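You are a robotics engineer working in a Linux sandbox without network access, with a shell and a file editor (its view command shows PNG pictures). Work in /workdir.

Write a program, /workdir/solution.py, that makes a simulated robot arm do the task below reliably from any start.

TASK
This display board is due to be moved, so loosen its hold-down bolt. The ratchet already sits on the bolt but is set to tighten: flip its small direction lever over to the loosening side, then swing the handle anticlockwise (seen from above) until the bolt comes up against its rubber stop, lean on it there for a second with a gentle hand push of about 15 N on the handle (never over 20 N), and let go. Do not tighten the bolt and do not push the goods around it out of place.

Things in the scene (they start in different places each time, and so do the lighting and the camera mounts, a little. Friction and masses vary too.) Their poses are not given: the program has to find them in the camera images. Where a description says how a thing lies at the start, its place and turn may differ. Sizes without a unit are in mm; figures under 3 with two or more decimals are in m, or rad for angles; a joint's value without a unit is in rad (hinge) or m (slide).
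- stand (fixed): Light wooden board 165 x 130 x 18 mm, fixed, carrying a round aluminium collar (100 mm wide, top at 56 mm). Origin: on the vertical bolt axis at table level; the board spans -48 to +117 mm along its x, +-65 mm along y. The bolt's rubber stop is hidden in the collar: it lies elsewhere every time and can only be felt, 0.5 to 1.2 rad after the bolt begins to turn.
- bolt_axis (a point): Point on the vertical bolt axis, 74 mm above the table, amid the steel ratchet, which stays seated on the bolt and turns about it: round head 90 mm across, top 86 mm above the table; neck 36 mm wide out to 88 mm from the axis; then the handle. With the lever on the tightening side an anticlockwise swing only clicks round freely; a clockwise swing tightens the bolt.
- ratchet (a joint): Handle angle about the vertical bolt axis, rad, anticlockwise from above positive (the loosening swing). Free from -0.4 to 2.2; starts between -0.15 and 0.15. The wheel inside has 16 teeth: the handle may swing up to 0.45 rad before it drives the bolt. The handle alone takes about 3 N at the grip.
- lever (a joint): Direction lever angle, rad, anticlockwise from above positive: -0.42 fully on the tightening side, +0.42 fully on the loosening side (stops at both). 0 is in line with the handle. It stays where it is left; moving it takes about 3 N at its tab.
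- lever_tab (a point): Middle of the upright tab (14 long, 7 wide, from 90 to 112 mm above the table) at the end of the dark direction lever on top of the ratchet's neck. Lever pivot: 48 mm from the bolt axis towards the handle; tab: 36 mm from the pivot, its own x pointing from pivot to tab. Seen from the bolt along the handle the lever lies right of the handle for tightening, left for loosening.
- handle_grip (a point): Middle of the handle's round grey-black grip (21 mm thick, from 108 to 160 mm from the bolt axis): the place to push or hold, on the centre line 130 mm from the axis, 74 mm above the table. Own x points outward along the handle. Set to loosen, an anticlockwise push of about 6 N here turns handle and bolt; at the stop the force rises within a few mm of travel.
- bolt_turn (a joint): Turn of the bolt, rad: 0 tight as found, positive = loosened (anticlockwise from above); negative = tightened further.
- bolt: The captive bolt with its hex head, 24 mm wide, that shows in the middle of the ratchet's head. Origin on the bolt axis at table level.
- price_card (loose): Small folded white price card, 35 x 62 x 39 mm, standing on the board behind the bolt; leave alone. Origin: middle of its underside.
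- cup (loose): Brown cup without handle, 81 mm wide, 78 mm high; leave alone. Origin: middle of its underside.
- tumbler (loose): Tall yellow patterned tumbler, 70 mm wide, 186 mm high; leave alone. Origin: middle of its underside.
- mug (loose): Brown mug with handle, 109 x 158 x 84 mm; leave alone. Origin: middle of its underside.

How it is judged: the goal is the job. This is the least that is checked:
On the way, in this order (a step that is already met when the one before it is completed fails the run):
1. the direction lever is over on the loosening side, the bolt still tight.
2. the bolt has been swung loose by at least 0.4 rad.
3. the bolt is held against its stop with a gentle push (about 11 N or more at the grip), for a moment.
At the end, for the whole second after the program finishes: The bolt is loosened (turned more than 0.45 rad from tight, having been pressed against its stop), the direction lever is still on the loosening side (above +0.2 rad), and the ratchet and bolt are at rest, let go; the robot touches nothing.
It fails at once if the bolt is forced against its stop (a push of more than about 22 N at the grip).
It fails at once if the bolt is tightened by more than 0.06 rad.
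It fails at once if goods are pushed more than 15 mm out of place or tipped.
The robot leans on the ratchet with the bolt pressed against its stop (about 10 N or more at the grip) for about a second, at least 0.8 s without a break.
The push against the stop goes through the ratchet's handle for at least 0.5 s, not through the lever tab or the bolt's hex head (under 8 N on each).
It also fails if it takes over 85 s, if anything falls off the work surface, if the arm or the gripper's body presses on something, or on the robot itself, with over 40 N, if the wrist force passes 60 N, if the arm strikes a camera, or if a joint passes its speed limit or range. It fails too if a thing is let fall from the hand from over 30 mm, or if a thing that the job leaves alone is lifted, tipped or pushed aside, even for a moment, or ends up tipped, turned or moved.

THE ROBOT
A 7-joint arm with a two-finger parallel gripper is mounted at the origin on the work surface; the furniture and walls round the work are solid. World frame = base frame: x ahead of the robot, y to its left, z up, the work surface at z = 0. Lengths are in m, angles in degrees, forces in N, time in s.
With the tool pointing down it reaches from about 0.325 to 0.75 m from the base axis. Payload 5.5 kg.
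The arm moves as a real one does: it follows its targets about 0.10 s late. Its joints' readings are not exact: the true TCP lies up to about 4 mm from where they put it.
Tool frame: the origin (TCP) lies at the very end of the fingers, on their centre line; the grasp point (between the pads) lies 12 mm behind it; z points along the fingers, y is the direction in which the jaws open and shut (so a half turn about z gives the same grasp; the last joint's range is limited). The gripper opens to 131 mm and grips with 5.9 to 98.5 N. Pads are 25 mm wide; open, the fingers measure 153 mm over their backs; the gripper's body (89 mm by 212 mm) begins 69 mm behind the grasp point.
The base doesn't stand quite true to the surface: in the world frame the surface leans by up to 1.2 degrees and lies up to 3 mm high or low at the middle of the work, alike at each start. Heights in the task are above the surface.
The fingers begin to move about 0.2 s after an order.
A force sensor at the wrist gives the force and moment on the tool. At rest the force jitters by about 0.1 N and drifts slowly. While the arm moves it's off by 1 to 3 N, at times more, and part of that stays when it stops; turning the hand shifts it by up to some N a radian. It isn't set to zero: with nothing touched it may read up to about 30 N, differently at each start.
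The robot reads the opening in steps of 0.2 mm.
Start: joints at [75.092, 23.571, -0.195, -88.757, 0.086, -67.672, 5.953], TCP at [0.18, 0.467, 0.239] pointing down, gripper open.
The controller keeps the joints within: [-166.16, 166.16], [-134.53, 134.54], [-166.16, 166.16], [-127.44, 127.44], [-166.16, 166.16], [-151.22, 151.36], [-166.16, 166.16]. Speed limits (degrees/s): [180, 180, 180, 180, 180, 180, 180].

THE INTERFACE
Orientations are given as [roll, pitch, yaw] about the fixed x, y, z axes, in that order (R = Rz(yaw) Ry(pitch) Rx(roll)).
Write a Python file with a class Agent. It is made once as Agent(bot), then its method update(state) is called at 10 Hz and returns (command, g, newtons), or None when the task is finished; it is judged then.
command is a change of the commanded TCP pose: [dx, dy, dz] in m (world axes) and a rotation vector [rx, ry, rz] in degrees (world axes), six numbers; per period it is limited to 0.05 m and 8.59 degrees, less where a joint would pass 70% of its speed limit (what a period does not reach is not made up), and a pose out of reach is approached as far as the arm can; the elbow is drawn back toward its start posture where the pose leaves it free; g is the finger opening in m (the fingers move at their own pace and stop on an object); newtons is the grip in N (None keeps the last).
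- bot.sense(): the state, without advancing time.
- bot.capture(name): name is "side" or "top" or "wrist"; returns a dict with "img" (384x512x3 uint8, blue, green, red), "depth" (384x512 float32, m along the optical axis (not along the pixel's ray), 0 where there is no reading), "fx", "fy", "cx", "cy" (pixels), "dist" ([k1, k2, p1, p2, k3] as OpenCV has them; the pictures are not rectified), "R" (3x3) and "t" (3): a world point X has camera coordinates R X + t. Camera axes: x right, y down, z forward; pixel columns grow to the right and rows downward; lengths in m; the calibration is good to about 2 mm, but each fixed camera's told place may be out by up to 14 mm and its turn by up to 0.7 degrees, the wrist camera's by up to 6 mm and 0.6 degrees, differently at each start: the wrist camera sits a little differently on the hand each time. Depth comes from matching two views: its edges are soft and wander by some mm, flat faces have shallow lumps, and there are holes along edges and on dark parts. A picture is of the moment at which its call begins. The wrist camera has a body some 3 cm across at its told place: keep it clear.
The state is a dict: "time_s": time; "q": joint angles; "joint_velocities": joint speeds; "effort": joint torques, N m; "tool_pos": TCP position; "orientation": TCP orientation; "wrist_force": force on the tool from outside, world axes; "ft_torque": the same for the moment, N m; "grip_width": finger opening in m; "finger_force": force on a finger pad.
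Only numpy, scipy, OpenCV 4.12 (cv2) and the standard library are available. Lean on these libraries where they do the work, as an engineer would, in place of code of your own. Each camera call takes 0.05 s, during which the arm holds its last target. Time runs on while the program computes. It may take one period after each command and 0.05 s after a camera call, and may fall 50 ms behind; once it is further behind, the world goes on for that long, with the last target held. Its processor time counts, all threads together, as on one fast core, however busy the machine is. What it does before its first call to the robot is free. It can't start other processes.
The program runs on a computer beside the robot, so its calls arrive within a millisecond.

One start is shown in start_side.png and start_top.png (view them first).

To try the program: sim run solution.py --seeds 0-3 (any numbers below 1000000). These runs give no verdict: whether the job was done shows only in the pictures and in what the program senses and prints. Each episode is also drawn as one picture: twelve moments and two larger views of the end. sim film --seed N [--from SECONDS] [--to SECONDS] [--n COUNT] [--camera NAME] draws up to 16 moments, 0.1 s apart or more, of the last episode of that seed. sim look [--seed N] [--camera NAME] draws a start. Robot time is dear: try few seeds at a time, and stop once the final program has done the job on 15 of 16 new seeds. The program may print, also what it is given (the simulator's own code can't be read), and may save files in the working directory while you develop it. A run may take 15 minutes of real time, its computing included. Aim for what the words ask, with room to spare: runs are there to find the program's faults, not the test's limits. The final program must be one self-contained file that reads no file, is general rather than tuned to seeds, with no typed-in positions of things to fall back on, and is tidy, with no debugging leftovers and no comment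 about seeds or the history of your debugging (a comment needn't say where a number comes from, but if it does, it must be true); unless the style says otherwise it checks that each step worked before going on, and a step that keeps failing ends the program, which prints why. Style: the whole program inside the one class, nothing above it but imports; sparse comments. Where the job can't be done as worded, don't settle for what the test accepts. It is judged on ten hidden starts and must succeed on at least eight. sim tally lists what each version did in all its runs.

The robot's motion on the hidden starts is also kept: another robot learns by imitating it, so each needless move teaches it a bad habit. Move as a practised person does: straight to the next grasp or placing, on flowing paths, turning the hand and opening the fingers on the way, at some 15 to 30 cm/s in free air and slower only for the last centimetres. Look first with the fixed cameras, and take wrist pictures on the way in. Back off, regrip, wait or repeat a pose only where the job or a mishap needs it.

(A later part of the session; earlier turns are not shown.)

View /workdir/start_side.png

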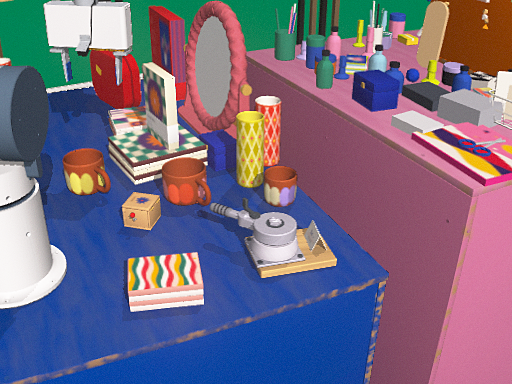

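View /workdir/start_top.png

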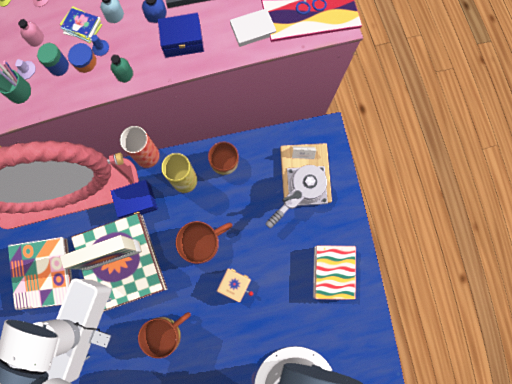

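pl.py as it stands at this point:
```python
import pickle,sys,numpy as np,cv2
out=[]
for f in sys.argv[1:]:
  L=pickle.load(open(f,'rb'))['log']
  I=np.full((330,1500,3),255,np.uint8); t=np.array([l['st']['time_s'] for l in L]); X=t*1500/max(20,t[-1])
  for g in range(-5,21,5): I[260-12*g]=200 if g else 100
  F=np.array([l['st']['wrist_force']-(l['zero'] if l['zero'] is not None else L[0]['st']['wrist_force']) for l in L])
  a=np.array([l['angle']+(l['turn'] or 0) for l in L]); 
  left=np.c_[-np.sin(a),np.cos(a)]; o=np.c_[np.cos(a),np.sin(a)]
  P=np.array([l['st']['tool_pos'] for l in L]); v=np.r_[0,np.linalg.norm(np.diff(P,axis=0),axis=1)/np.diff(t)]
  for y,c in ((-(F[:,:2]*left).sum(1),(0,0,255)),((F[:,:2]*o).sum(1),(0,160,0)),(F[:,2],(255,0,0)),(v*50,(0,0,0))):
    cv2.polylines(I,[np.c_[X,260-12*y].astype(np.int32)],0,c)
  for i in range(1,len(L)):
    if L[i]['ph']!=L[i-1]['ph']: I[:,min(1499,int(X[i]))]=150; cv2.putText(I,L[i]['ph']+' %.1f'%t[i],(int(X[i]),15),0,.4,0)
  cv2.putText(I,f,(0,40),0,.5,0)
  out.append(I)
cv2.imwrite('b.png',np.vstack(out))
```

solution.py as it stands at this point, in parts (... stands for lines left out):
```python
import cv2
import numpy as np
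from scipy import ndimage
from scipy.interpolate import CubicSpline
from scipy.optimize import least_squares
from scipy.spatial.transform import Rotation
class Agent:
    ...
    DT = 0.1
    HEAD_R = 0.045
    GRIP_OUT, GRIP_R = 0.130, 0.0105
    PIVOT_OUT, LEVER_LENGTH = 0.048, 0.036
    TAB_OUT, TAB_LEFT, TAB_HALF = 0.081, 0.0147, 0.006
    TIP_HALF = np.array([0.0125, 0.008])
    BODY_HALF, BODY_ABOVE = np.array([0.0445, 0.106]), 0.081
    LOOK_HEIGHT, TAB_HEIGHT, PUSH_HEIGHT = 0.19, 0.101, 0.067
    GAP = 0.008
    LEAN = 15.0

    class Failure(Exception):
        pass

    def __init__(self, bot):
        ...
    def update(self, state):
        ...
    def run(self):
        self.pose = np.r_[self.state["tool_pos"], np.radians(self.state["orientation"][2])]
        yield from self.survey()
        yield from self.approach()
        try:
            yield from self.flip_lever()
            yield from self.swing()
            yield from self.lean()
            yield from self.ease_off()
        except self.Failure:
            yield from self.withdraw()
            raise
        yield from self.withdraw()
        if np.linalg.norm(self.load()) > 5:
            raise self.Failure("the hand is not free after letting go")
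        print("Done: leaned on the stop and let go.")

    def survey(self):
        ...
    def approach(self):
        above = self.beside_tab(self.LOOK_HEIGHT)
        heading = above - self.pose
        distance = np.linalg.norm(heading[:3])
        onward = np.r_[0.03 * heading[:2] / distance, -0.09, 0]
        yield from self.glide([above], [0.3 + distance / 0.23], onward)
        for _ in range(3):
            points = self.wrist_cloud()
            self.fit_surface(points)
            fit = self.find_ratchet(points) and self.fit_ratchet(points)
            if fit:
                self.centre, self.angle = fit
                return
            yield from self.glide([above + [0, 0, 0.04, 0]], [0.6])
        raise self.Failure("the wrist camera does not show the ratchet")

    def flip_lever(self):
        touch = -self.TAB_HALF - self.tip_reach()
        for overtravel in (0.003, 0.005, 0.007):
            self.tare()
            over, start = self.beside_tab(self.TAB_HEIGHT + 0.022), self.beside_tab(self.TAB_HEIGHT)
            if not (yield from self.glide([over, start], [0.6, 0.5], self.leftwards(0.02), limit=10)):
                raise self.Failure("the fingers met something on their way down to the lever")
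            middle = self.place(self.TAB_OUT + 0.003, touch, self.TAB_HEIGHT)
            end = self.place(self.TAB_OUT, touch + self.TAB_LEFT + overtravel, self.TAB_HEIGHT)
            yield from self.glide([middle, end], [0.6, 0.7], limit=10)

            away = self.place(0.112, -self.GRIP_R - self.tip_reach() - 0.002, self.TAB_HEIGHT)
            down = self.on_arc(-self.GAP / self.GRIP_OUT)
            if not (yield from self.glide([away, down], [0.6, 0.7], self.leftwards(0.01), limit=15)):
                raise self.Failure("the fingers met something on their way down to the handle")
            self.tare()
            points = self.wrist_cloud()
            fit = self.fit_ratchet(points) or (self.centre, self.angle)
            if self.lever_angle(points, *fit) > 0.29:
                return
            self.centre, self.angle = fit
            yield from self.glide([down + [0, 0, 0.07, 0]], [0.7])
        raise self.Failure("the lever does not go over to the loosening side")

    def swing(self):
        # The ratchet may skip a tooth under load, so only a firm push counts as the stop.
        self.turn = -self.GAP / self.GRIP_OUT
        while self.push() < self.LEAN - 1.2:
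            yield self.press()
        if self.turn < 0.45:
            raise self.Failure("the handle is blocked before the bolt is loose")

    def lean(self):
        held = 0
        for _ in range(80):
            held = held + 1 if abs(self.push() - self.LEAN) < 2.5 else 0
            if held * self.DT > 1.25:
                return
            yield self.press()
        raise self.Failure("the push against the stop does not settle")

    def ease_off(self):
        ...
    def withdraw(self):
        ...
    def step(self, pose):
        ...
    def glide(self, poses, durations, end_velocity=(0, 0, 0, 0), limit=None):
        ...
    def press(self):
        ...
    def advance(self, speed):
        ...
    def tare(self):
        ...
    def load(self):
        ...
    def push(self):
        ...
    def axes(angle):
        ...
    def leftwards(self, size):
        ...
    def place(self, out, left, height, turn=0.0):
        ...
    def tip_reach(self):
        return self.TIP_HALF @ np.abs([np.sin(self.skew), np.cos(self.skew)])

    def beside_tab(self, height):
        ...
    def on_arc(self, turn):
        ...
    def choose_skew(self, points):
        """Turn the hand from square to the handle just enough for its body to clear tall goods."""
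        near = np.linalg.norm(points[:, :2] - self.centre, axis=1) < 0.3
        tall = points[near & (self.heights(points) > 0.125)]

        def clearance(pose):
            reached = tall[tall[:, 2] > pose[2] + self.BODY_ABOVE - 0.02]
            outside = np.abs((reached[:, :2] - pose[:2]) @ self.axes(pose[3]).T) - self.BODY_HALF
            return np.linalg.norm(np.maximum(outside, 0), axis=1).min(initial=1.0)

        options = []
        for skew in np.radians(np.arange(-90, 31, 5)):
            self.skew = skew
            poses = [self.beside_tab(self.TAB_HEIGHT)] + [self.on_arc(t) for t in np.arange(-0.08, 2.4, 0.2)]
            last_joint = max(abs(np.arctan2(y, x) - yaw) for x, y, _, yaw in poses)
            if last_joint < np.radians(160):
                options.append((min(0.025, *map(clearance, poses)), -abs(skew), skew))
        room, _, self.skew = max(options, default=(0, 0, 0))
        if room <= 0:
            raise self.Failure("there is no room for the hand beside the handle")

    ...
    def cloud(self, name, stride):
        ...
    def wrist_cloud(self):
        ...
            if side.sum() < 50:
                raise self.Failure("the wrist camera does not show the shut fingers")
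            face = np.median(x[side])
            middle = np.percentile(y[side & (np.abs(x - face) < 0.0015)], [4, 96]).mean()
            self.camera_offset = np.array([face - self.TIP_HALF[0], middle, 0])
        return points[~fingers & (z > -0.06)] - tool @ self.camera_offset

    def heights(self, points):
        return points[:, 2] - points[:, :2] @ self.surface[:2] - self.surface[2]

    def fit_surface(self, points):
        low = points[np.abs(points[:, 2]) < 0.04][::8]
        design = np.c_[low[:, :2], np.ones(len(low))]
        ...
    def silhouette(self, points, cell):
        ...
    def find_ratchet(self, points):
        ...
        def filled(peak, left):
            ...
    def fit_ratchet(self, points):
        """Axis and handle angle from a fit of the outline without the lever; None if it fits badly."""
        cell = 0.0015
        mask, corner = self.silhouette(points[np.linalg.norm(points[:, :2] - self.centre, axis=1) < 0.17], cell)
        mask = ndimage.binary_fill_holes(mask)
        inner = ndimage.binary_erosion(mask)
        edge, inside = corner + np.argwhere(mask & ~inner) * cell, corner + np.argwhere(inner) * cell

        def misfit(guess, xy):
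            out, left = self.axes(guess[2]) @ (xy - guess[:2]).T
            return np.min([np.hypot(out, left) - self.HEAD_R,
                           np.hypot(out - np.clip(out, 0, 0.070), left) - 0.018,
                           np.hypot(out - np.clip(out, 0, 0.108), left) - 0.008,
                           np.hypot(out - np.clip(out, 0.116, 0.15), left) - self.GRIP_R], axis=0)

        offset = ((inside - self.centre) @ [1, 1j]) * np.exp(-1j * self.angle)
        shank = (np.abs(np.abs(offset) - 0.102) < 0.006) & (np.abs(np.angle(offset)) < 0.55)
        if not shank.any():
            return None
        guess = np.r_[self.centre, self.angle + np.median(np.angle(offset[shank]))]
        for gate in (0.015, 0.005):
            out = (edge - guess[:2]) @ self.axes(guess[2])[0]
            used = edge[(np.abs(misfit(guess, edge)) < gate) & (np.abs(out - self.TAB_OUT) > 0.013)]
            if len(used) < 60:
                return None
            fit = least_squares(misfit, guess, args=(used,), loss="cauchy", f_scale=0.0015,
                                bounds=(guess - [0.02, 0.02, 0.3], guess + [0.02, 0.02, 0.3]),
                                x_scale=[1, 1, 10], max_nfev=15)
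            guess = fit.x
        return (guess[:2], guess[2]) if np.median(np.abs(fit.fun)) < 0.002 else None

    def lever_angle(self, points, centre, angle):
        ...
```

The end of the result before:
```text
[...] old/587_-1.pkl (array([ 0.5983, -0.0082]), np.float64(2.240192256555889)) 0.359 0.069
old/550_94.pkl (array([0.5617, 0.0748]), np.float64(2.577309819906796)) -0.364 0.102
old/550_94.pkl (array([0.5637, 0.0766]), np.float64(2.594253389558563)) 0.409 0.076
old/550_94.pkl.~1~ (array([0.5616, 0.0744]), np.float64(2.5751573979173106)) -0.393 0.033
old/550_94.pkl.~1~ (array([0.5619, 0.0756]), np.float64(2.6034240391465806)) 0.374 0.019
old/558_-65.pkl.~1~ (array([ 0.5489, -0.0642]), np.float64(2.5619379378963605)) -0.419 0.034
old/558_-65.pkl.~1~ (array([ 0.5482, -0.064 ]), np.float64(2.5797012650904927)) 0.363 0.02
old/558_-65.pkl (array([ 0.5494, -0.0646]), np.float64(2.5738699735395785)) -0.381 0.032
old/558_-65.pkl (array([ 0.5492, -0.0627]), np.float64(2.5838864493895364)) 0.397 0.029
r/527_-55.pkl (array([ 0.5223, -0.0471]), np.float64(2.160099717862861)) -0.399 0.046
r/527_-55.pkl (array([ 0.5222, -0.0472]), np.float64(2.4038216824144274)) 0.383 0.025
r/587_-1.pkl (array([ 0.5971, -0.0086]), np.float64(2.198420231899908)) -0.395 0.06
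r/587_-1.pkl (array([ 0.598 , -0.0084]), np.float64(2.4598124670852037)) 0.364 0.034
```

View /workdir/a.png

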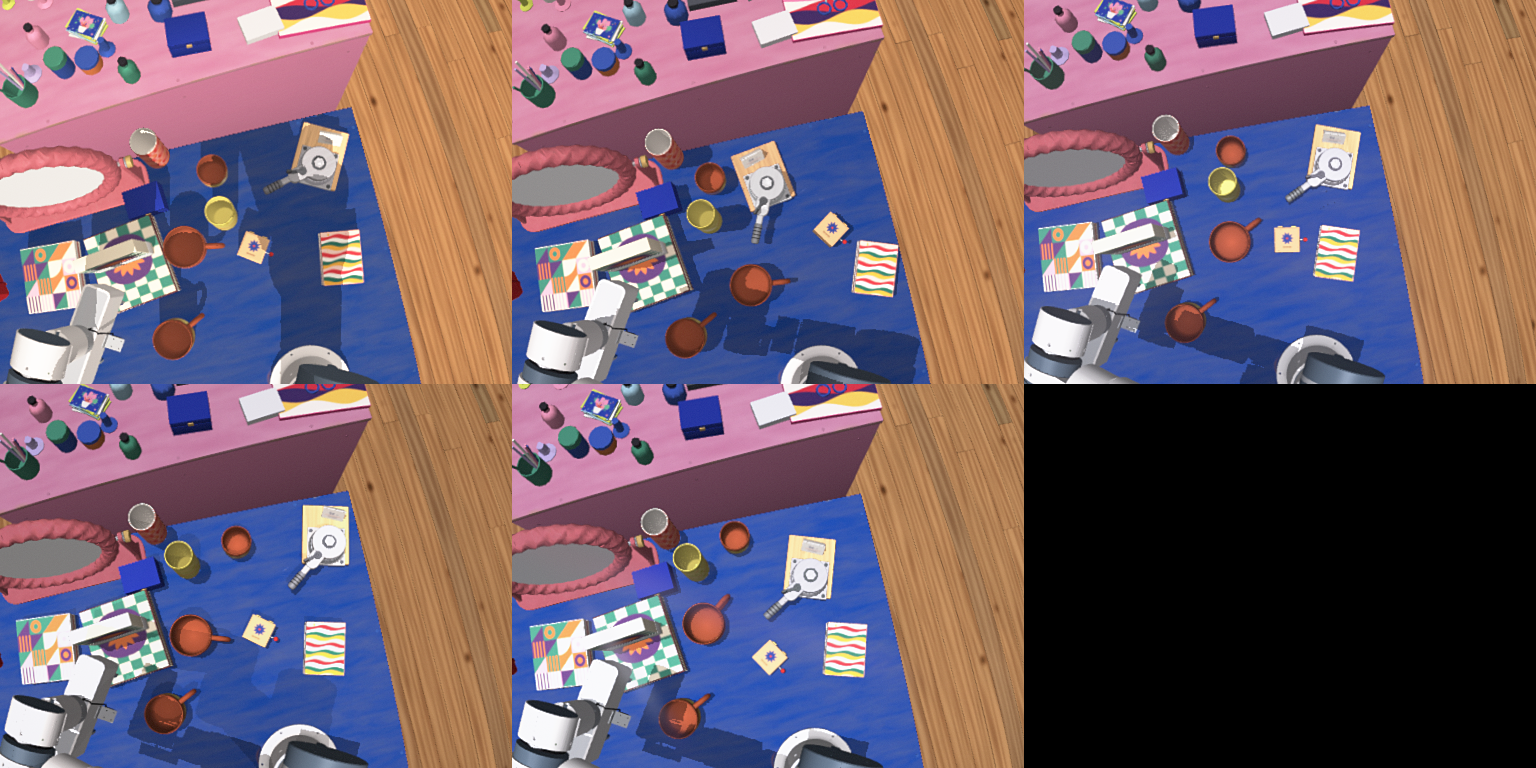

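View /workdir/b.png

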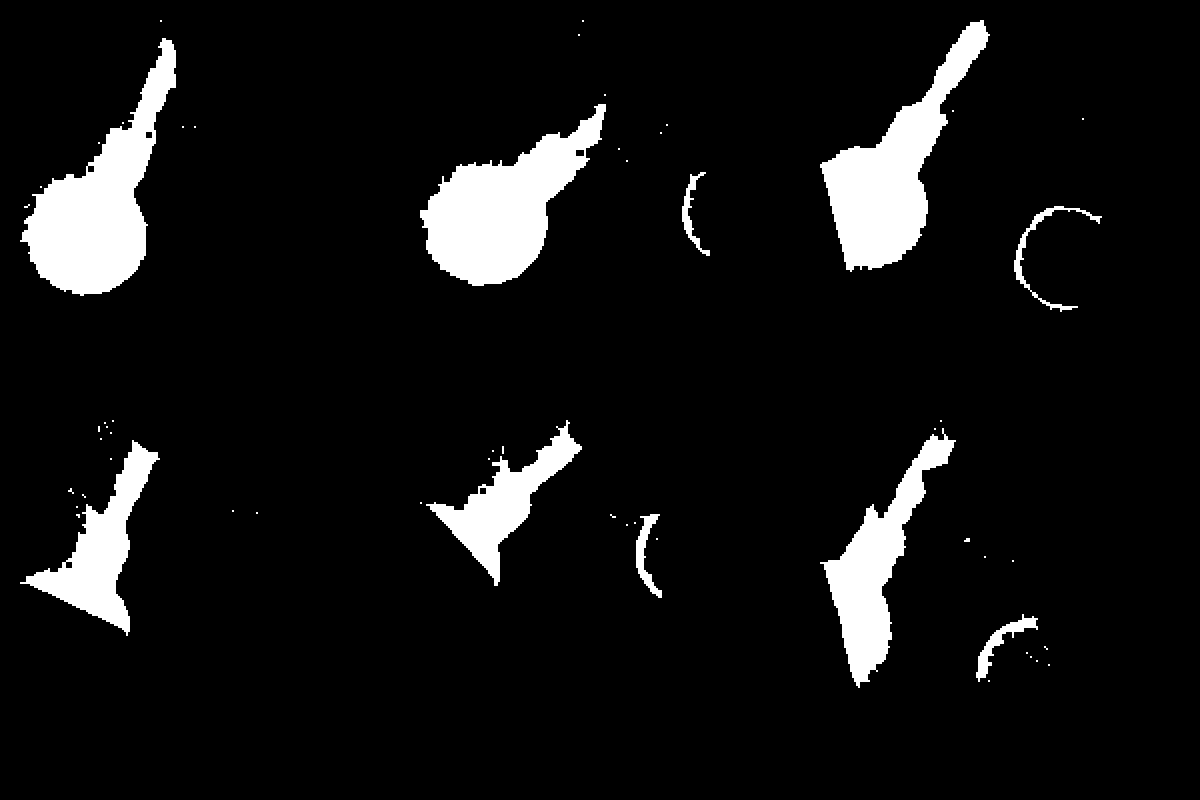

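```bash
cd /workdir; python3 - <<'E'
s=open('solution.py').read()
s=s.replace("above = self.beside_tab(self.LOOK_HEIGHT)","above = self.place(0.095, -0.046, self.LOOK_HEIGHT)").replace("= 0.19, 0.101","= 0.205, 0.101").replace("[over, start], [0.6, 0.5]","[over, start], [0.7, 0.5]")
s=s.replace("""            fit = self.find_ratchet(points) and self.fit_ratchet(points)
""","""            points = self.within(points, 0.19)
            fit = self.find_ratchet(points) and self.fit_ratchet(points)
""")
s=s.replace("self.silhouette(points[np.linalg.norm(points[:, :2] - self.centre, axis=1) < 0.17], cell)","self.silhouette(self.within(points, 0.17), cell)")
s=s.replace("""        near = np.linalg.norm(points[:, :2] - self.centre, axis=1) < 0.3
        tall = points[near & (self.heights(points) > 0.125)]
""","""        tall = self.within(points[self.heights(points) > 0.125], 0.3)
""")
s=s.replace("""    def heights(self""","""    def within(self, points, radius):
        return points[np.linalg.norm(points[:, :2] - self.centre, axis=1) < radius]

    def heights(self""")
open('solution.py','w').write(s)
E
rm r/*; cat solution.py dbg.txt > dev.py; (sim run dev.py --seeds 6; sim run dev.py --seeds 111-112) | cut -c1-330; python3 pl.py r/*
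```

View /workdir/b.png

```text
seed 6: ran (17.35 s)
  peaks (forces smoothed over 0.04 s; joint_speed as a share of its limit): {'wrist_N': 16.09, 'joint_speed': 0.3}
  printed:
    0.00 approach cpu 0.152 c [0.533 0.063] a 2.059 skew -35 off None lever None
    2.35 flip_lever cpu 0.053 c [0.527  0.0637] a 2.052 skew -35 off [-0.8  1.   0. ] lever None
      refit [0.  0.8] 0.004
    6.20 swing cpu 0.047 c [0.527  0.0637] a 2.052 skew -35 off [-0.8  1.   0. ] lever 0.337
    Done: leaned on the stop and let go.
    turn 2.127 give [-0.8 -0.8] lean [14.0, 13.8, 13.7, 13.6, 14.6, 14.1, 14.3, 14.4, 14.6, 14.6, 14.3, 14.4] maxF 16.0 end [-0.4  0.1  0.7]
    r/532_62.pkl
seed 6 drawn, picture: /workdir/pics/film_48_6.png
1 run
seed 111: ran (18.25 s)
  peaks (forces smoothed over 0.04 s; joint_speed as a share of its limit): {'wrist_N': 15.01, 'joint_speed': 0.19}
  printed:
    0.00 approach cpu 0.152 c [ 0.5775 -0.0474] a 1.990 skew 0 off None lever None
    2.85 flip_lever cpu 0.049 c [ 0.5788 -0.0334] a 2.016 skew 0 off [-2.5  0.4  0. ] lever None
      refit [-0.3  2.2] 0.039
    6.70 swing cpu 0.031 c [ 0.5788 -0.0334] a 2.016 skew 0 off [-2.5  0.4  0. ] lever 0.375
    Done: leaned on the stop and let go.
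    turn 2.205 give [-1.8  0.2] lean [14.0, 14.4, 14.1, 14.2, 14.3, 14.2, 14.5, 14.6, 14.6, 14.5, 14.5, 14.8] maxF 14.9 end [-0.  -0.1  0.2]
    r/577_-47.pkl
seed 112: ran (16.81 s, 0.06 s of it while the program computed)
  peaks (forces smoothed over 0.04 s; joint_speed as a share of its limit): {'wrist_N': 14.83, 'joint_speed': 0.31}
  printed:
    0.00 approach cpu 0.190 c [0.5401 0.1548] a 2.932 skew -90 off None lever None
    2.01 flip_lever cpu 0.053 c [0.5344 0.1335] a 2.930 skew -90 off [0.4 2.1 0. ] lever None
      refit [-1.3  4.8] 0.072
    5.76 swing cpu 0.046 c [0.5344 0.1335] a 2.930 skew -90 off [0.4 2.1 0. ] lever 0.452
    Done: leaned on the stop and let go.
    turn 2.044 give [-2.5  1.3] lean [13.9, 14.1, 14.1, 14.4, 14.5, 14.3, 14.7, 14.9, 14.8, 14.6, 15.0, 14.9] maxF 15.0 end [-0.2 -0.1  0.5]
    r/540_154.pkl
seed 111 drawn, picture: /workdir/pics/film_50_111.png
seed 112 drawn, picture: /workdir/pics/film_50_112.png
2 run
```

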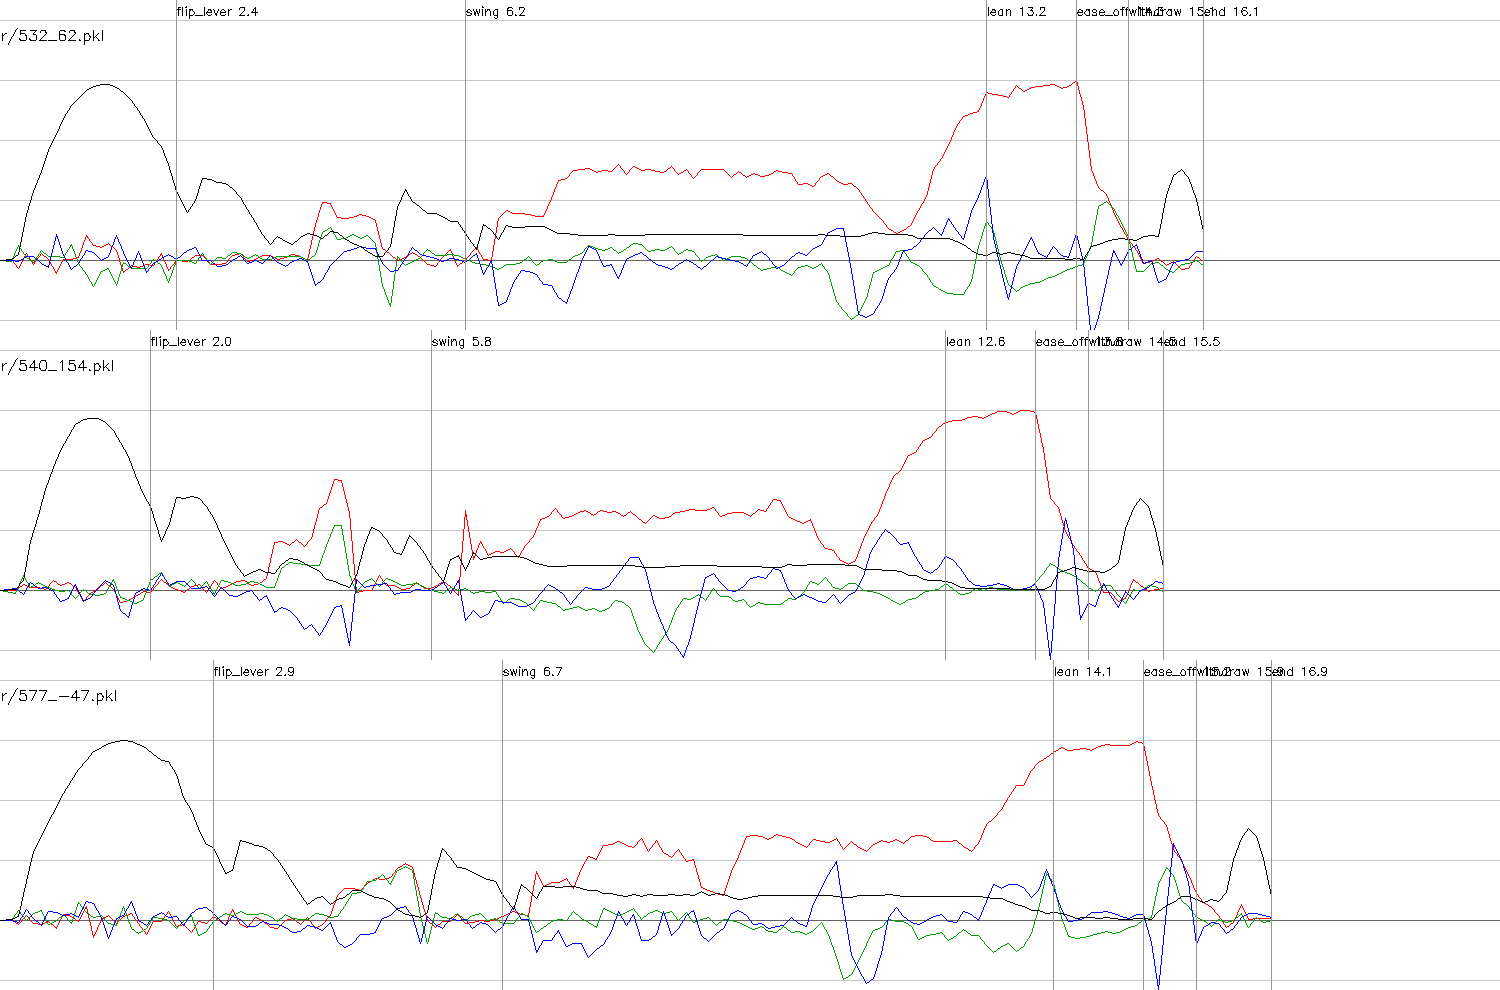

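View /workdir/pics/film_50_112.png

```bash
cd /workdir; for f in r/532_62.pkl r/540_154.pkl r/577_-47.pkl; do echo $f; python3 - $f <<'E'
import pickle,sys,numpy as np
from solution import Agent
L=pickle.load(open(sys.argv[1],'rb'))['log']; F=[l for l in L if l['ph']=='flip_lever'][10:]+[l for l in L if l['ph']=='swing'][:7]
for l in F:
    p=l['st']['tool_pos']; o,q=Agent.axes(l['angle'])@(p[:2]-l['centre'])*1e3
    print(f"({o:.0f},{q:.1f},{(p[2]-l['surface']@[*p[:2],1])*1e3:.0f}|{l['push']:.1f})",end=' ')
print()
E
done
```

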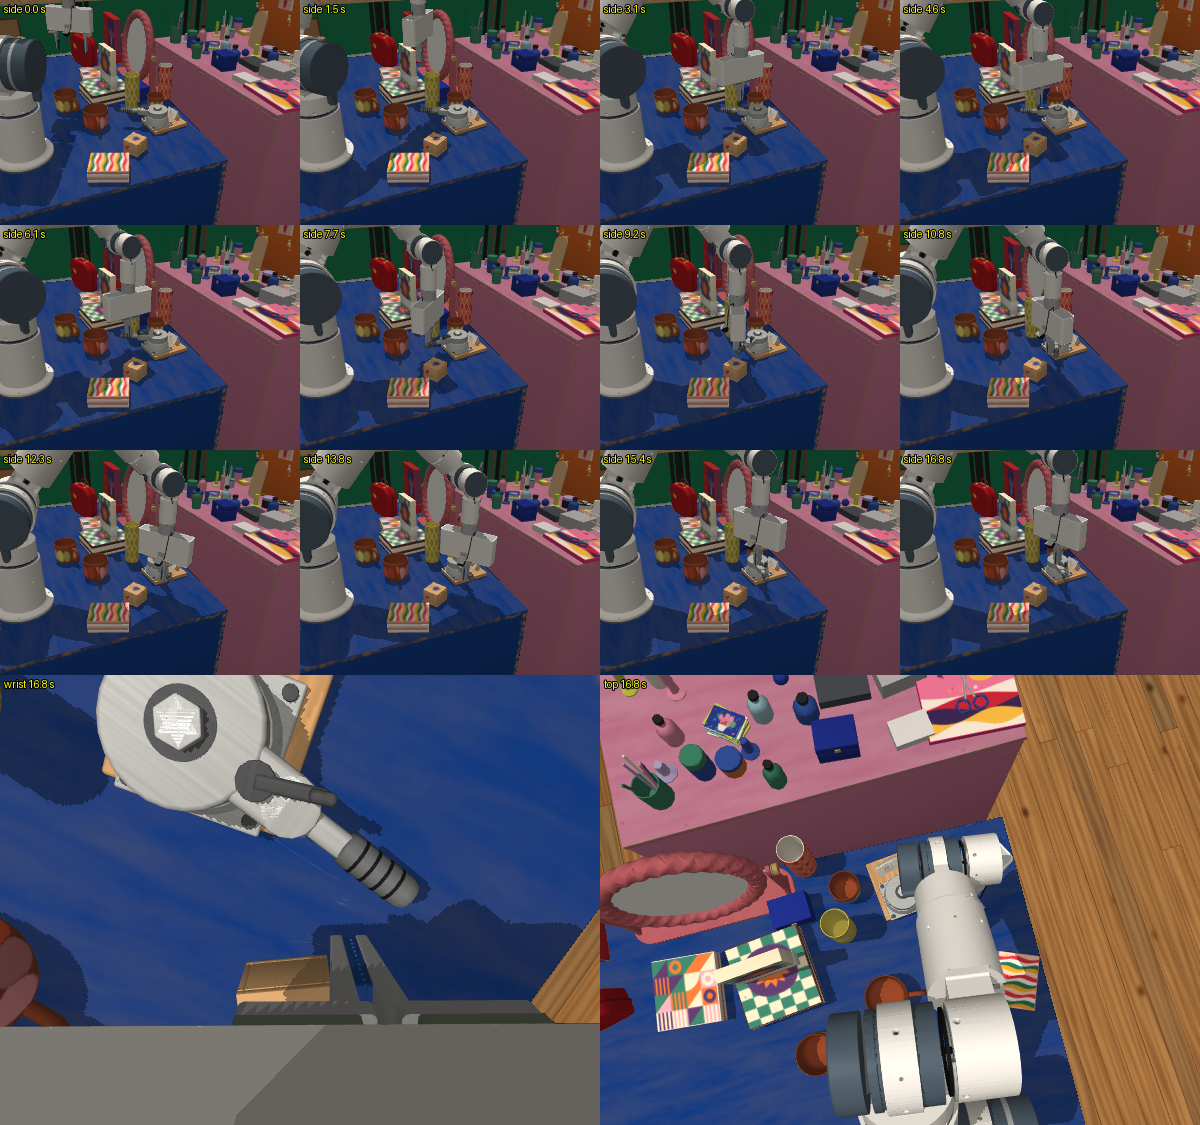

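```text
r/532_62.pkl
(80,-43.8,109|0.0) (80,-44.3,104|0.4) (80,-44.2,102|0.4) (80,-41.8,99|0.0) (81,-39.1,97|0.2) (81,-37.0,99|0.4) (82,-33.6,100|0.3) (82,-29.3,101|-0.0) (83,-25.3,101|3.0) (84,-21.9,102|4.8) (84,-17.2,102|4.7) (83,-12.8,102|3.6) (82,-9.3,102|3.4) (81,-6.6,102|3.6) (81,-4.5,102|3.8) (80,-3.2,101|3.7) (80,-2.7,101|3.3) (81,-3.1,102|0.9) (83,-3.8,101|0.5) (90,-8.8,103|-0.0) (98,-17.1,106|0.2) (105,-23.4,106|0.6) (112,-27.3,102|0.2) (117,-29.0,97|-0.4) (121,-31.9,91|-0.5) (124,-34.8,85|0.2) (125,-37.2,79|0.8) (127,-35.6,73|-0.6) (127,-34.1,69|0.0) (128,-32.8,67|1.0) (130,-28.0,64|0.0) (131,-23.3,64|-0.0) (132,-20.2,66|3.4) (133,-14.5,66|4.1) (133,-9.0,66|3.8) 
r/540_154.pkl
(80,-41.9,108|0.4) (80,-42.5,104|0.7) (80,-42.5,102|0.8) (81,-40.7,100|0.4) (82,-38.0,98|0.5) (82,-35.2,98|0.9) (82,-32.6,100|3.9) (83,-28.5,100|4.1) (83,-23.3,101|3.7) (84,-18.3,101|4.2) (83,-13.9,101|3.7) (83,-10.2,101|4.3) (82,-7.2,101|6.8) (82,-5.4,101|7.2) (82,-4.0,101|9.2) (81,-3.1,101|9.1) (82,-3.1,102|6.5) (84,-2.8,103|-0.2) (90,-6.7,104|-0.0) (97,-14.0,104|-0.0) (105,-20.2,104|1.2) (111,-25.1,101|0.4) (115,-29.0,99|0.3) (118,-31.4,94|0.0) (122,-32.3,86|0.2) (125,-32.3,79|0.7) (126,-32.0,73|0.1) (127,-31.8,69|0.1) (129,-32.1,67|0.7) (131,-28.4,64|0.3) (131,-22.6,64|-0.5) (132,-19.4,65|6.7) (133,-13.2,65|2.5) (133,-8.1,65|4.1) 
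r/577_-47.pkl
(81,-38.3,109|0.1) (81,-38.7,105|-0.4) (80,-38.5,102|0.2) (80,-36.4,99|-0.7) (81,-33.3,97|-0.4) (81,-31.0,98|0.4) (82,-28.0,100|2.0) (83,-24.5,100|2.6) (84,-19.8,101|2.6) (84,-15.0,101|2.4) (84,-10.8,102|3.0) (83,-7.1,102|3.5) (82,-3.7,102|3.3) (82,-0.9,102|3.5) (81,0.8,102|4.3) (81,1.6,102|4.7) (81,2.3,102|4.4) (81,2.0,102|2.0) (82,1.9,102|-0.0) (89,-1.8,103|-0.7) (97,-10.4,105|-0.1) (105,-17.7,107|-0.1) (112,-21.8,103|0.4) (117,-23.8,98|-0.3) (121,-27.0,91|-0.2) (123,-30.4,85|-0.1) (125,-30.8,79|-0.1) (127,-29.3,73|0.1) (128,-28.2,69|0.3) (128,-27.1,67|0.7) (131,-22.7,64|0.5) (132,-17.8,64|0.4) (132,-14.4,65|4.0) (132,-8.9,65|2.8) (133,-3.4,65|3.1)
```

```bash
cd /workdir; python3 - <<'E'
s=open('solution.py').read()
def rep(a,b):
    global s
    assert s.count(a)==1,a
    s=s.replace(a,b)
rep("return self.TIP_HALF @ np.abs([np.sin(self.skew), np.cos(self.skew)])","return np.linalg.norm(self.TIP_HALF * [np.sin(self.skew), np.cos(self.skew)])")
rep("(0.003, 0.005, 0.007)","(0.002, 0.005, 0.008)")
rep("min(0.025, *map","min(0.02, *map")
rep("""            yield from self.lean()
""","""            leaned = yield from self.lean()
""")
rep('''print("Done: leaned on the stop and let go.")''','''print(f"Done: leaned on the stop with {leaned:.1f} N and let go.")''')
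rep("""        held = 0
        for _ in range(80):
            held = held + 1 if abs(self.push() - self.LEAN) < 2.5 else 0
            if held * self.DT > 1.25:
                return
""","""        held = []
        for _ in range(80):
            held = held + [self.push()] if abs(self.push() - self.LEAN) < 2.5 else []
            if len(held) * self.DT > 1.25:
                return np.mean(held)
""")
rep("""            if self.lever_angle(points, *fit) > 0.29:
                return
""","""            lever = self.lever_angle(points, *fit)
            print(f"Lever seen at {lever:+.2f} rad.")
            if lever > 0.29:
                return
""")
rep("""            raise self.Failure("the handle is blocked before the bolt is loose")
""","""            raise self.Failure("the handle is blocked before the bolt is loose")
        print(f"Stop felt after a swing of {self.turn:.2f} rad.")
""")
open('solution.py','w').write(s)
E
sed -n 1,215p solution.py; awk 'length>120' solution.py; sim run solution.py --seeds 200-207
```

```text
import cv2
import numpy as np
from scipy import ndimage
from scipy.interpolate import CubicSpline
from scipy.optimize import least_squares
from scipy.spatial.transform import Rotation


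class Agent:
    """Flips the ratchet's lever, then swings its handle to the stop, both with the shut fingers.

    A pose is (x, y, z, yaw), tool pointing down. The handle's frame has its origin on the bolt
    axis, `out` along the handle and `left` towards the loosening swing.
    """

    DT = 0.1
    HEAD_R = 0.045
    GRIP_OUT, GRIP_R = 0.130, 0.0105
    PIVOT_OUT, LEVER_LENGTH = 0.048, 0.036
    TAB_OUT, TAB_LEFT, TAB_HALF = 0.081, 0.0147, 0.006
    TIP_HALF = np.array([0.0125, 0.008])
    BODY_HALF, BODY_ABOVE = np.array([0.0445, 0.106]), 0.081
    LOOK_HEIGHT, TAB_HEIGHT, PUSH_HEIGHT = 0.205, 0.101, 0.067
    GAP = 0.008
    LEAN = 15.0

    class Failure(Exception):
        pass

    def __init__(self, bot):
        self.bot = bot
        self.state = None
        self.forces = []
        self.rays = {}
        self.pose, self.velocity = None, np.zeros(4)
        self.surface = self.centre = self.angle = self.zero = None
        self.camera_offset = None
        self.skew = self.turn = 0.0
        self.give = np.zeros(2)
        self.script = self.run()

    def update(self, state):
        self.state = state
        self.forces.append(np.array(state["wrist_force"]))
        try:
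            return next(self.script, None)
        except self.Failure as why:
            print(f"Stopped: {why}.")
            return None

    # The job

    def run(self):
        self.pose = np.r_[self.state["tool_pos"], np.radians(self.state["orientation"][2])]
        yield from self.survey()
        yield from self.approach()
        try:
            yield from self.flip_lever()
            yield from self.swing()
            leaned = yield from self.lean()
            yield from self.ease_off()
        except self.Failure:
            yield from self.withdraw()
            raise
        yield from self.withdraw()
        if np.linalg.norm(self.load()) > 5:
            raise self.Failure("the hand is not free after letting go")
        print(f"Done: leaned on the stop with {leaned:.1f} N and let go.")

    def survey(self):
        for _ in range(3):
            points, colours = self.cloud("top", 1)
            radius = np.hypot(points[:, 0], points[:, 1])
            in_reach = (radius > 0.2) & (radius < 0.85)
            grey = colours.min(axis=1) > 0.5 * colours.max(axis=1)
            self.fit_surface(points[in_reach])
            if self.find_ratchet(points[in_reach & grey]):
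                self.choose_skew(points)
                return
            yield self.step(self.pose)
        raise self.Failure("the top camera does not show the ratchet")

    def approach(self):
        above = self.place(0.095, -0.046, self.LOOK_HEIGHT)
        heading = above - self.pose
        distance = np.linalg.norm(heading[:3])
        onward = np.r_[0.03 * heading[:2] / distance, -0.09, 0]
        yield from self.glide([above], [0.3 + distance / 0.23], onward)
        for _ in range(3):
            points = self.wrist_cloud()
            self.fit_surface(points)
            points = self.within(points, 0.19)
            fit = self.find_ratchet(points) and self.fit_ratchet(points)
            if fit:
                self.centre, self.angle = fit
                return
            yield from self.glide([above + [0, 0, 0.04, 0]], [0.6])
        raise self.Failure("the wrist camera does not show the ratchet")

    def flip_lever(self):
        touch = -self.TAB_HALF - self.tip_reach()
        for overtravel in (0.002, 0.005, 0.008):
            self.tare()
            over, start = self.beside_tab(self.TAB_HEIGHT + 0.022), self.beside_tab(self.TAB_HEIGHT)
            if not (yield from self.glide([over, start], [0.7, 0.5], self.leftwards(0.02), limit=10)):
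                raise self.Failure("the fingers met something on their way down to the lever")
            middle = self.place(self.TAB_OUT + 0.003, touch, self.TAB_HEIGHT)
            end = self.place(self.TAB_OUT, touch + self.TAB_LEFT + overtravel, self.TAB_HEIGHT)
            yield from self.glide([middle, end], [0.6, 0.7], limit=10)

            away = self.place(0.112, -self.GRIP_R - self.tip_reach() - 0.002, self.TAB_HEIGHT)
            down = self.on_arc(-self.GAP / self.GRIP_OUT)
            if not (yield from self.glide([away, down], [0.6, 0.7], self.leftwards(0.01), limit=15)):
                raise self.Failure("the fingers met something on their way down to the handle")
            self.tare()
            points = self.wrist_cloud()
            fit = self.fit_ratchet(points) or (self.centre, self.angle)
            lever = self.lever_angle(points, *fit)
            print(f"Lever seen at {lever:+.2f} rad.")
            if lever > 0.29:
                return
            self.centre, self.angle = fit
            yield from self.glide([down + [0, 0, 0.07, 0]], [0.7])
        raise self.Failure("the lever does not go over to the loosening side")

    def swing(self):
        # The ratchet may skip a tooth under load, so only a firm push counts as the stop.
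        self.turn = -self.GAP / self.GRIP_OUT
        while self.push() < self.LEAN - 1.2:
            yield self.press()
        if self.turn < 0.45:
            raise self.Failure("the handle is blocked before the bolt is loose")
        print(f"Stop felt after a swing of {self.turn:.2f} rad.")

    def lean(self):
        held = []
        for _ in range(80):
            held = held + [self.push()] if abs(self.push() - self.LEAN) < 2.5 else []
            if len(held) * self.DT > 1.25:
                return np.mean(held)
            yield self.press()
        raise self.Failure("the push against the stop does not settle")

    def ease_off(self):
        for _ in range(15):
            if self.push() < 2.5:
                return
            yield self.advance(-0.04)

    def withdraw(self):
        back = self.leftwards(-1.0)
        clear, up = self.pose + 0.009 * back + [0, 0, 0.004, 0], self.pose + 0.015 * back + [0, 0, 0.07, 0]
        yield from self.glide([clear, up], [0.3, 0.6])
        yield self.step(self.pose)

    # Motion and touch

    def step(self, pose):
        change = pose - self.pose
        self.pose, self.velocity = pose, change / self.DT
        return np.r_[change[:3], 0, 0, np.degrees(change[3])], 0.0, 20.0

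    def glide(self, poses, durations, end_velocity=(0, 0, 0, 0), limit=None):
        """Flow through the poses; False if the force on the hand passed `limit` on the way."""
        times = np.r_[0, np.cumsum(durations)]
        path = CubicSpline(times, [self.pose, *poses], bc_type=((1, self.velocity), (1, end_velocity)))
        for t in np.linspace(0, times[-1], round(times[-1] / self.DT) + 1)[1:]:
            yield self.step(path(t))
            if limit and np.linalg.norm(self.load()) > limit:
                self.velocity = np.zeros(4)
                return False
        return True

    def press(self):
        """Swing on, the slower the nearer the push is to the wanted one."""
        if self.turn > 2.45 or self.state["time_s"] > 60:
            raise self.Failure("no stop was felt within the handle's swing")
        error = self.LEAN - self.push()
        top_speed = np.interp(self.turn, [0.3, 0.45], [0.055, 0.04])
        return self.advance(np.clip(0.0055 * error, -0.03, top_speed))

    def advance(self, speed):
        """One period round the bolt, yielding along the handle and upwards so the push stays square."""
        speed = min(speed, self.velocity @ self.leftwards(1.0) + 0.02)
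        self.give = np.clip(self.give + 0.00006 * self.load()[[0, 2]], [-0.008, -0.003], [0.008, 0.004])
        self.turn += speed * self.DT / self.GRIP_OUT
        return self.step(self.on_arc(self.turn))

    def tare(self):
        self.zero = np.median(self.forces[-7:], axis=0)

    def load(self):
        """Force on the hand as (out, left, up)."""
        force = self.forces[-1] - self.zero
        return np.r_[self.axes(self.angle + self.turn) @ force[:2], force[2]]

    def push(self):
        return -self.load()[1]

    # Geometry

    @staticmethod
    def axes(angle):
        c, s = np.cos(angle), np.sin(angle)
        return np.array([[c, s], [-s, c]])

    def leftwards(self, size):
        return np.r_[size * self.axes(self.angle + self.turn)[1], 0, 0]

    def place(self, out, left, height, turn=0.0):
        angle = self.angle + turn
        xy = self.centre + np.array([out, left]) @ self.axes(angle)
        return np.r_[xy, self.surface @ [*xy, 1] + height, angle - np.pi + self.skew]

    def tip_reach(self):
seed 200: ran (16.45 s)
  peaks (forces smoothed over 0.04 s; joint_speed as a share of its limit): {'wrist_N': 15.61, 'joint_speed': 0.19}
  printed:
    Lever seen at +0.39 rad.
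    Stop felt after a swing of 1.66 rad.
    Done: leaned on the stop with 14.5 N and let go.
seed 201: ran (15.95 s)
  peaks (forces smoothed over 0.04 s; joint_speed as a share of its limit): {'wrist_N': 15.76, 'joint_speed': 0.22}
  printed:
    Lever seen at +0.38 rad.
    Stop felt after a swing of 1.66 rad.
    Done: leaned on the stop with 14.2 N and let go.
seed 202: ran (16.74 s, 0.09 s of it while the program computed)
  peaks (forces smoothed over 0.04 s; joint_speed as a share of its limit): {'wrist_N': 14.79, 'joint_speed': 0.18}
  printed:
    Lever seen at +0.39 rad.
    Stop felt after a swing of 1.75 rad.
    Done: leaned on the stop with 14.2 N and let go.
seed 203: ran (17.65 s)
  peaks (forces smoothed over 0.04 s; joint_speed as a share of its limit): {'wrist_N': 14.73, 'joint_speed': 0.19}
  printed:
    Lever seen at +0.36 rad.
    Stop felt after a swing of 2.02 rad.
    Done: leaned on the stop with 14.6 N and let go.
seed 204: ran (16.72 s, 0.07 s of it while the program computed)
  peaks (forces smoothed over 0.04 s; joint_speed as a share of its limit): {'wrist_N': 14.89, 'joint_speed': 0.19}
  printed:
    Lever seen at +0.38 rad.
    Stop felt after a swing of 1.74 rad.
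    Done: leaned on the stop with 14.5 N and let go.
seed 205: ran (17.45 s)
  peaks (forces smoothed over 0.04 s; joint_speed as a share of its limit): {'wrist_N': 16.22, 'joint_speed': 0.24}
  printed:
    Lever seen at +0.37 rad.
    Stop felt after a swing of 2.08 rad.
    Done: leaned on the stop with 14.4 N and let go.
seed 206: ran (18.51 s, 0.06 s of it while the program computed)
  peaks (forces smoothed over 0.04 s; joint_speed as a share of its limit): {'wrist_N': 15.06, 'joint_speed': 0.21}
  printed:
    Lever seen at +0.37 rad.
    Stop felt after a swing of 1.75 rad.
    Done: leaned on the stop with 14.5 N and let go.
seed 207: ran (16.51 s, 0.06 s of it while the program computed)
  peaks (forces smoothed over 0.04 s; joint_speed as a share of its limit): {'wrist_N': 15.34, 'joint_speed': 0.2}
  printed:
    Lever seen at +0.38 rad.
    Stop felt after a swing of 1.65 rad.
    Done: leaned on the stop with 14.5 N and let go.
seed 200 drawn, picture: /workdir/pics/film_58_200.png
seed 201 drawn, picture: /workdir/pics/film_58_201.png
seed 202 drawn, picture: /workdir/pics/film_58_202.png
seed 203 drawn, picture: /workdir/pics/film_58_203.png
seed 204 drawn, picture: /workdir/pics/film_58_204.png
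seed 205 drawn, picture: /workdir/pics/film_58_205.png
seed 206 drawn, picture: /workdir/pics/film_58_206.png
seed 207 drawn, picture: /workdir/pics/film_58_207.png
8 run
```

```bash
cd /workdir; cat > chk.py <<'E'
import cv2,sys,numpy as np
R=[]
for f in sys.argv[1:]:
    I=cv2.imread(f); a=I[:225,:300]; b=I[450:675,900:1200]
    d=np.clip(cv2.absdiff(a,b).astype(int)*3,0,255).astype(np.uint8)
    c=lambda x:cv2.resize(x[50:200,40:240],(300,225),interpolation=cv2.INTER_CUBIC)
    R.append(np.hstack([c(d),cv2.resize(I[675:,:600],(300,225)),cv2.resize(I[760:1060,760:1160],(300,225))]))
cv2.imwrite('a.png',np.vstack([np.hstack(R[i:i+2]) for i in range(0,len(R),2)]))
E
python3 chk.py pics/film_58_20*.png; python3 - <<'E'
import pickle,glob,numpy as np
from solution import Agent
for f in glob.glob('r/*')+['old/577_-29.pkl','old/527_-55.pkl','old/587_-1.pkl','old/592_26.pkl']:
    L=pickle.load(open(f,'rb'))['log']; H=[l for l in L if l['ph']=='lean'][-6:]; E=L[-2:]
    F=np.mean([l['st']['wrist_force'] for l in H],0)-np.mean([l['st']['wrist_force'] for l in E],0)
    M=np.mean([l['st']['ft_torque'] for l in H],0)-np.mean([l['st']['ft_torque'] for l in E],0)
    r=H[-1]['st']['tool_pos'][:2]-H[-1]['centre']
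    print(f,'equivalent push at 130 mm: %.1f N'%(-(r[0]*F[1]-r[1]*F[0]+M[2])/.13),'Mz %.2f'%M[2])
E
```

View /workdir/a.png

```text
r/532_62.pkl equivalent push at 130 mm: 12.9 N Mz 0.21
r/540_154.pkl equivalent push at 130 mm: 14.2 N Mz 0.02
r/577_-47.pkl equivalent push at 130 mm: 15.2 N Mz -0.12
old/577_-29.pkl equivalent push at 130 mm: 16.6 N Mz -0.14
old/527_-55.pkl equivalent push at 130 mm: 15.7 N Mz -0.14
old/587_-1.pkl equivalent push at 130 mm: 16.6 N Mz -0.13
old/592_26.pkl equivalent push at 130 mm: 15.7 N Mz -0.13
```

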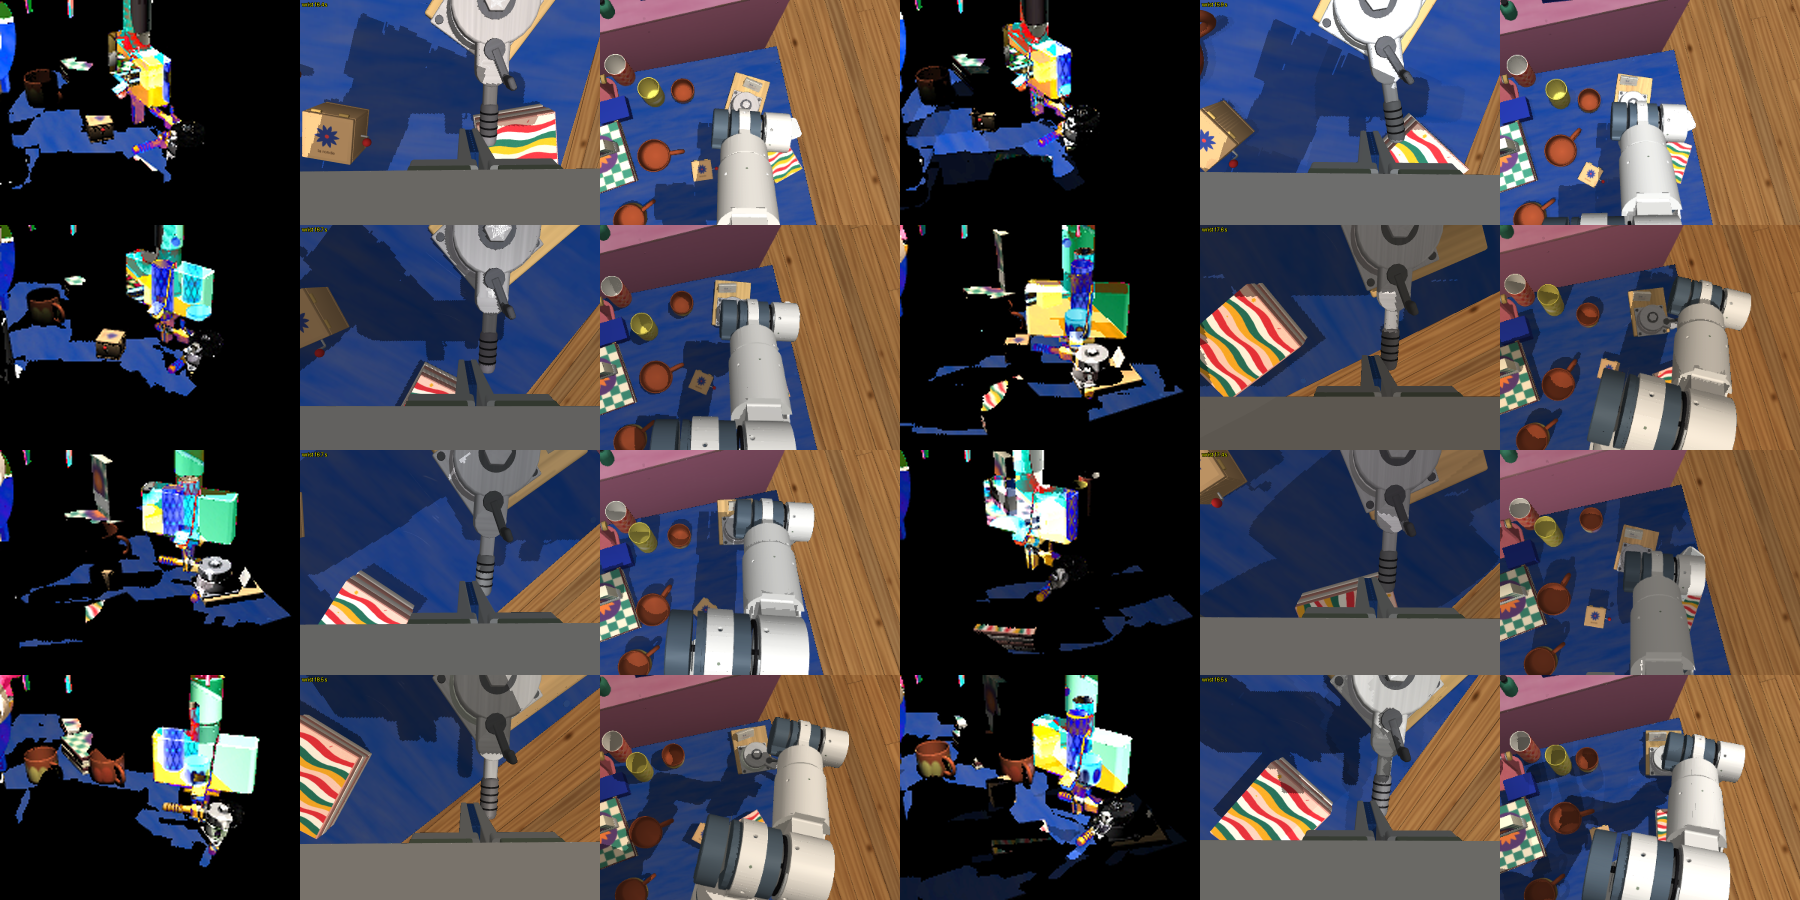

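```bash
cd /workdir; python3 - <<'E'
import pickle,glob,numpy as np
for f,sk in (('r/532_62.pkl',-35),('r/540_154.pkl',-90),('r/577_-47.pkl',0),('old/550_94.pkl',-60),('old/558_-65.pkl',-60),('old/550_94.pkl.~1~',0),('old/558_-65.pkl.~1~',0)):
    L=pickle.load(open(f,'rb'))['log']; H=[l for l in L if l['ph']=='lean'][-6:]; E=L[-2:]
    F=np.mean([l['st']['wrist_force'] for l in H],0)-np.mean([l['st']['wrist_force'] for l in E],0)
    M=np.mean([l['st']['ft_torque'] for l in H],0)-np.mean([l['st']['ft_torque'] for l in E],0)
    r=H[-1]['st']['tool_pos'][:2]-H[-1]['centre']
    print(sk,'eq %.1f'%(-(r[0]*F[1]-r[1]*F[0]+M[2])/.13),'push %.1f'%np.mean([l['push'] for l in H]),'contact offset mm %.1f'%(-M[2]/np.hypot(*F[:2])*1e3))
E
```

```text
-35 eq 12.9 push 14.5 contact offset mm -14.3
-90 eq 14.2 push 14.8 contact offset mm -1.2
0 eq 15.2 push 14.6 contact offset mm 8.0
-60 eq 15.3 push 14.9 contact offset mm -4.9
-60 eq 15.4 push 14.9 contact offset mm 0.9
0 eq 15.1 push 13.6 contact offset mm 5.8
0 eq 12.9 push 13.4 contact offset mm -0.4
```

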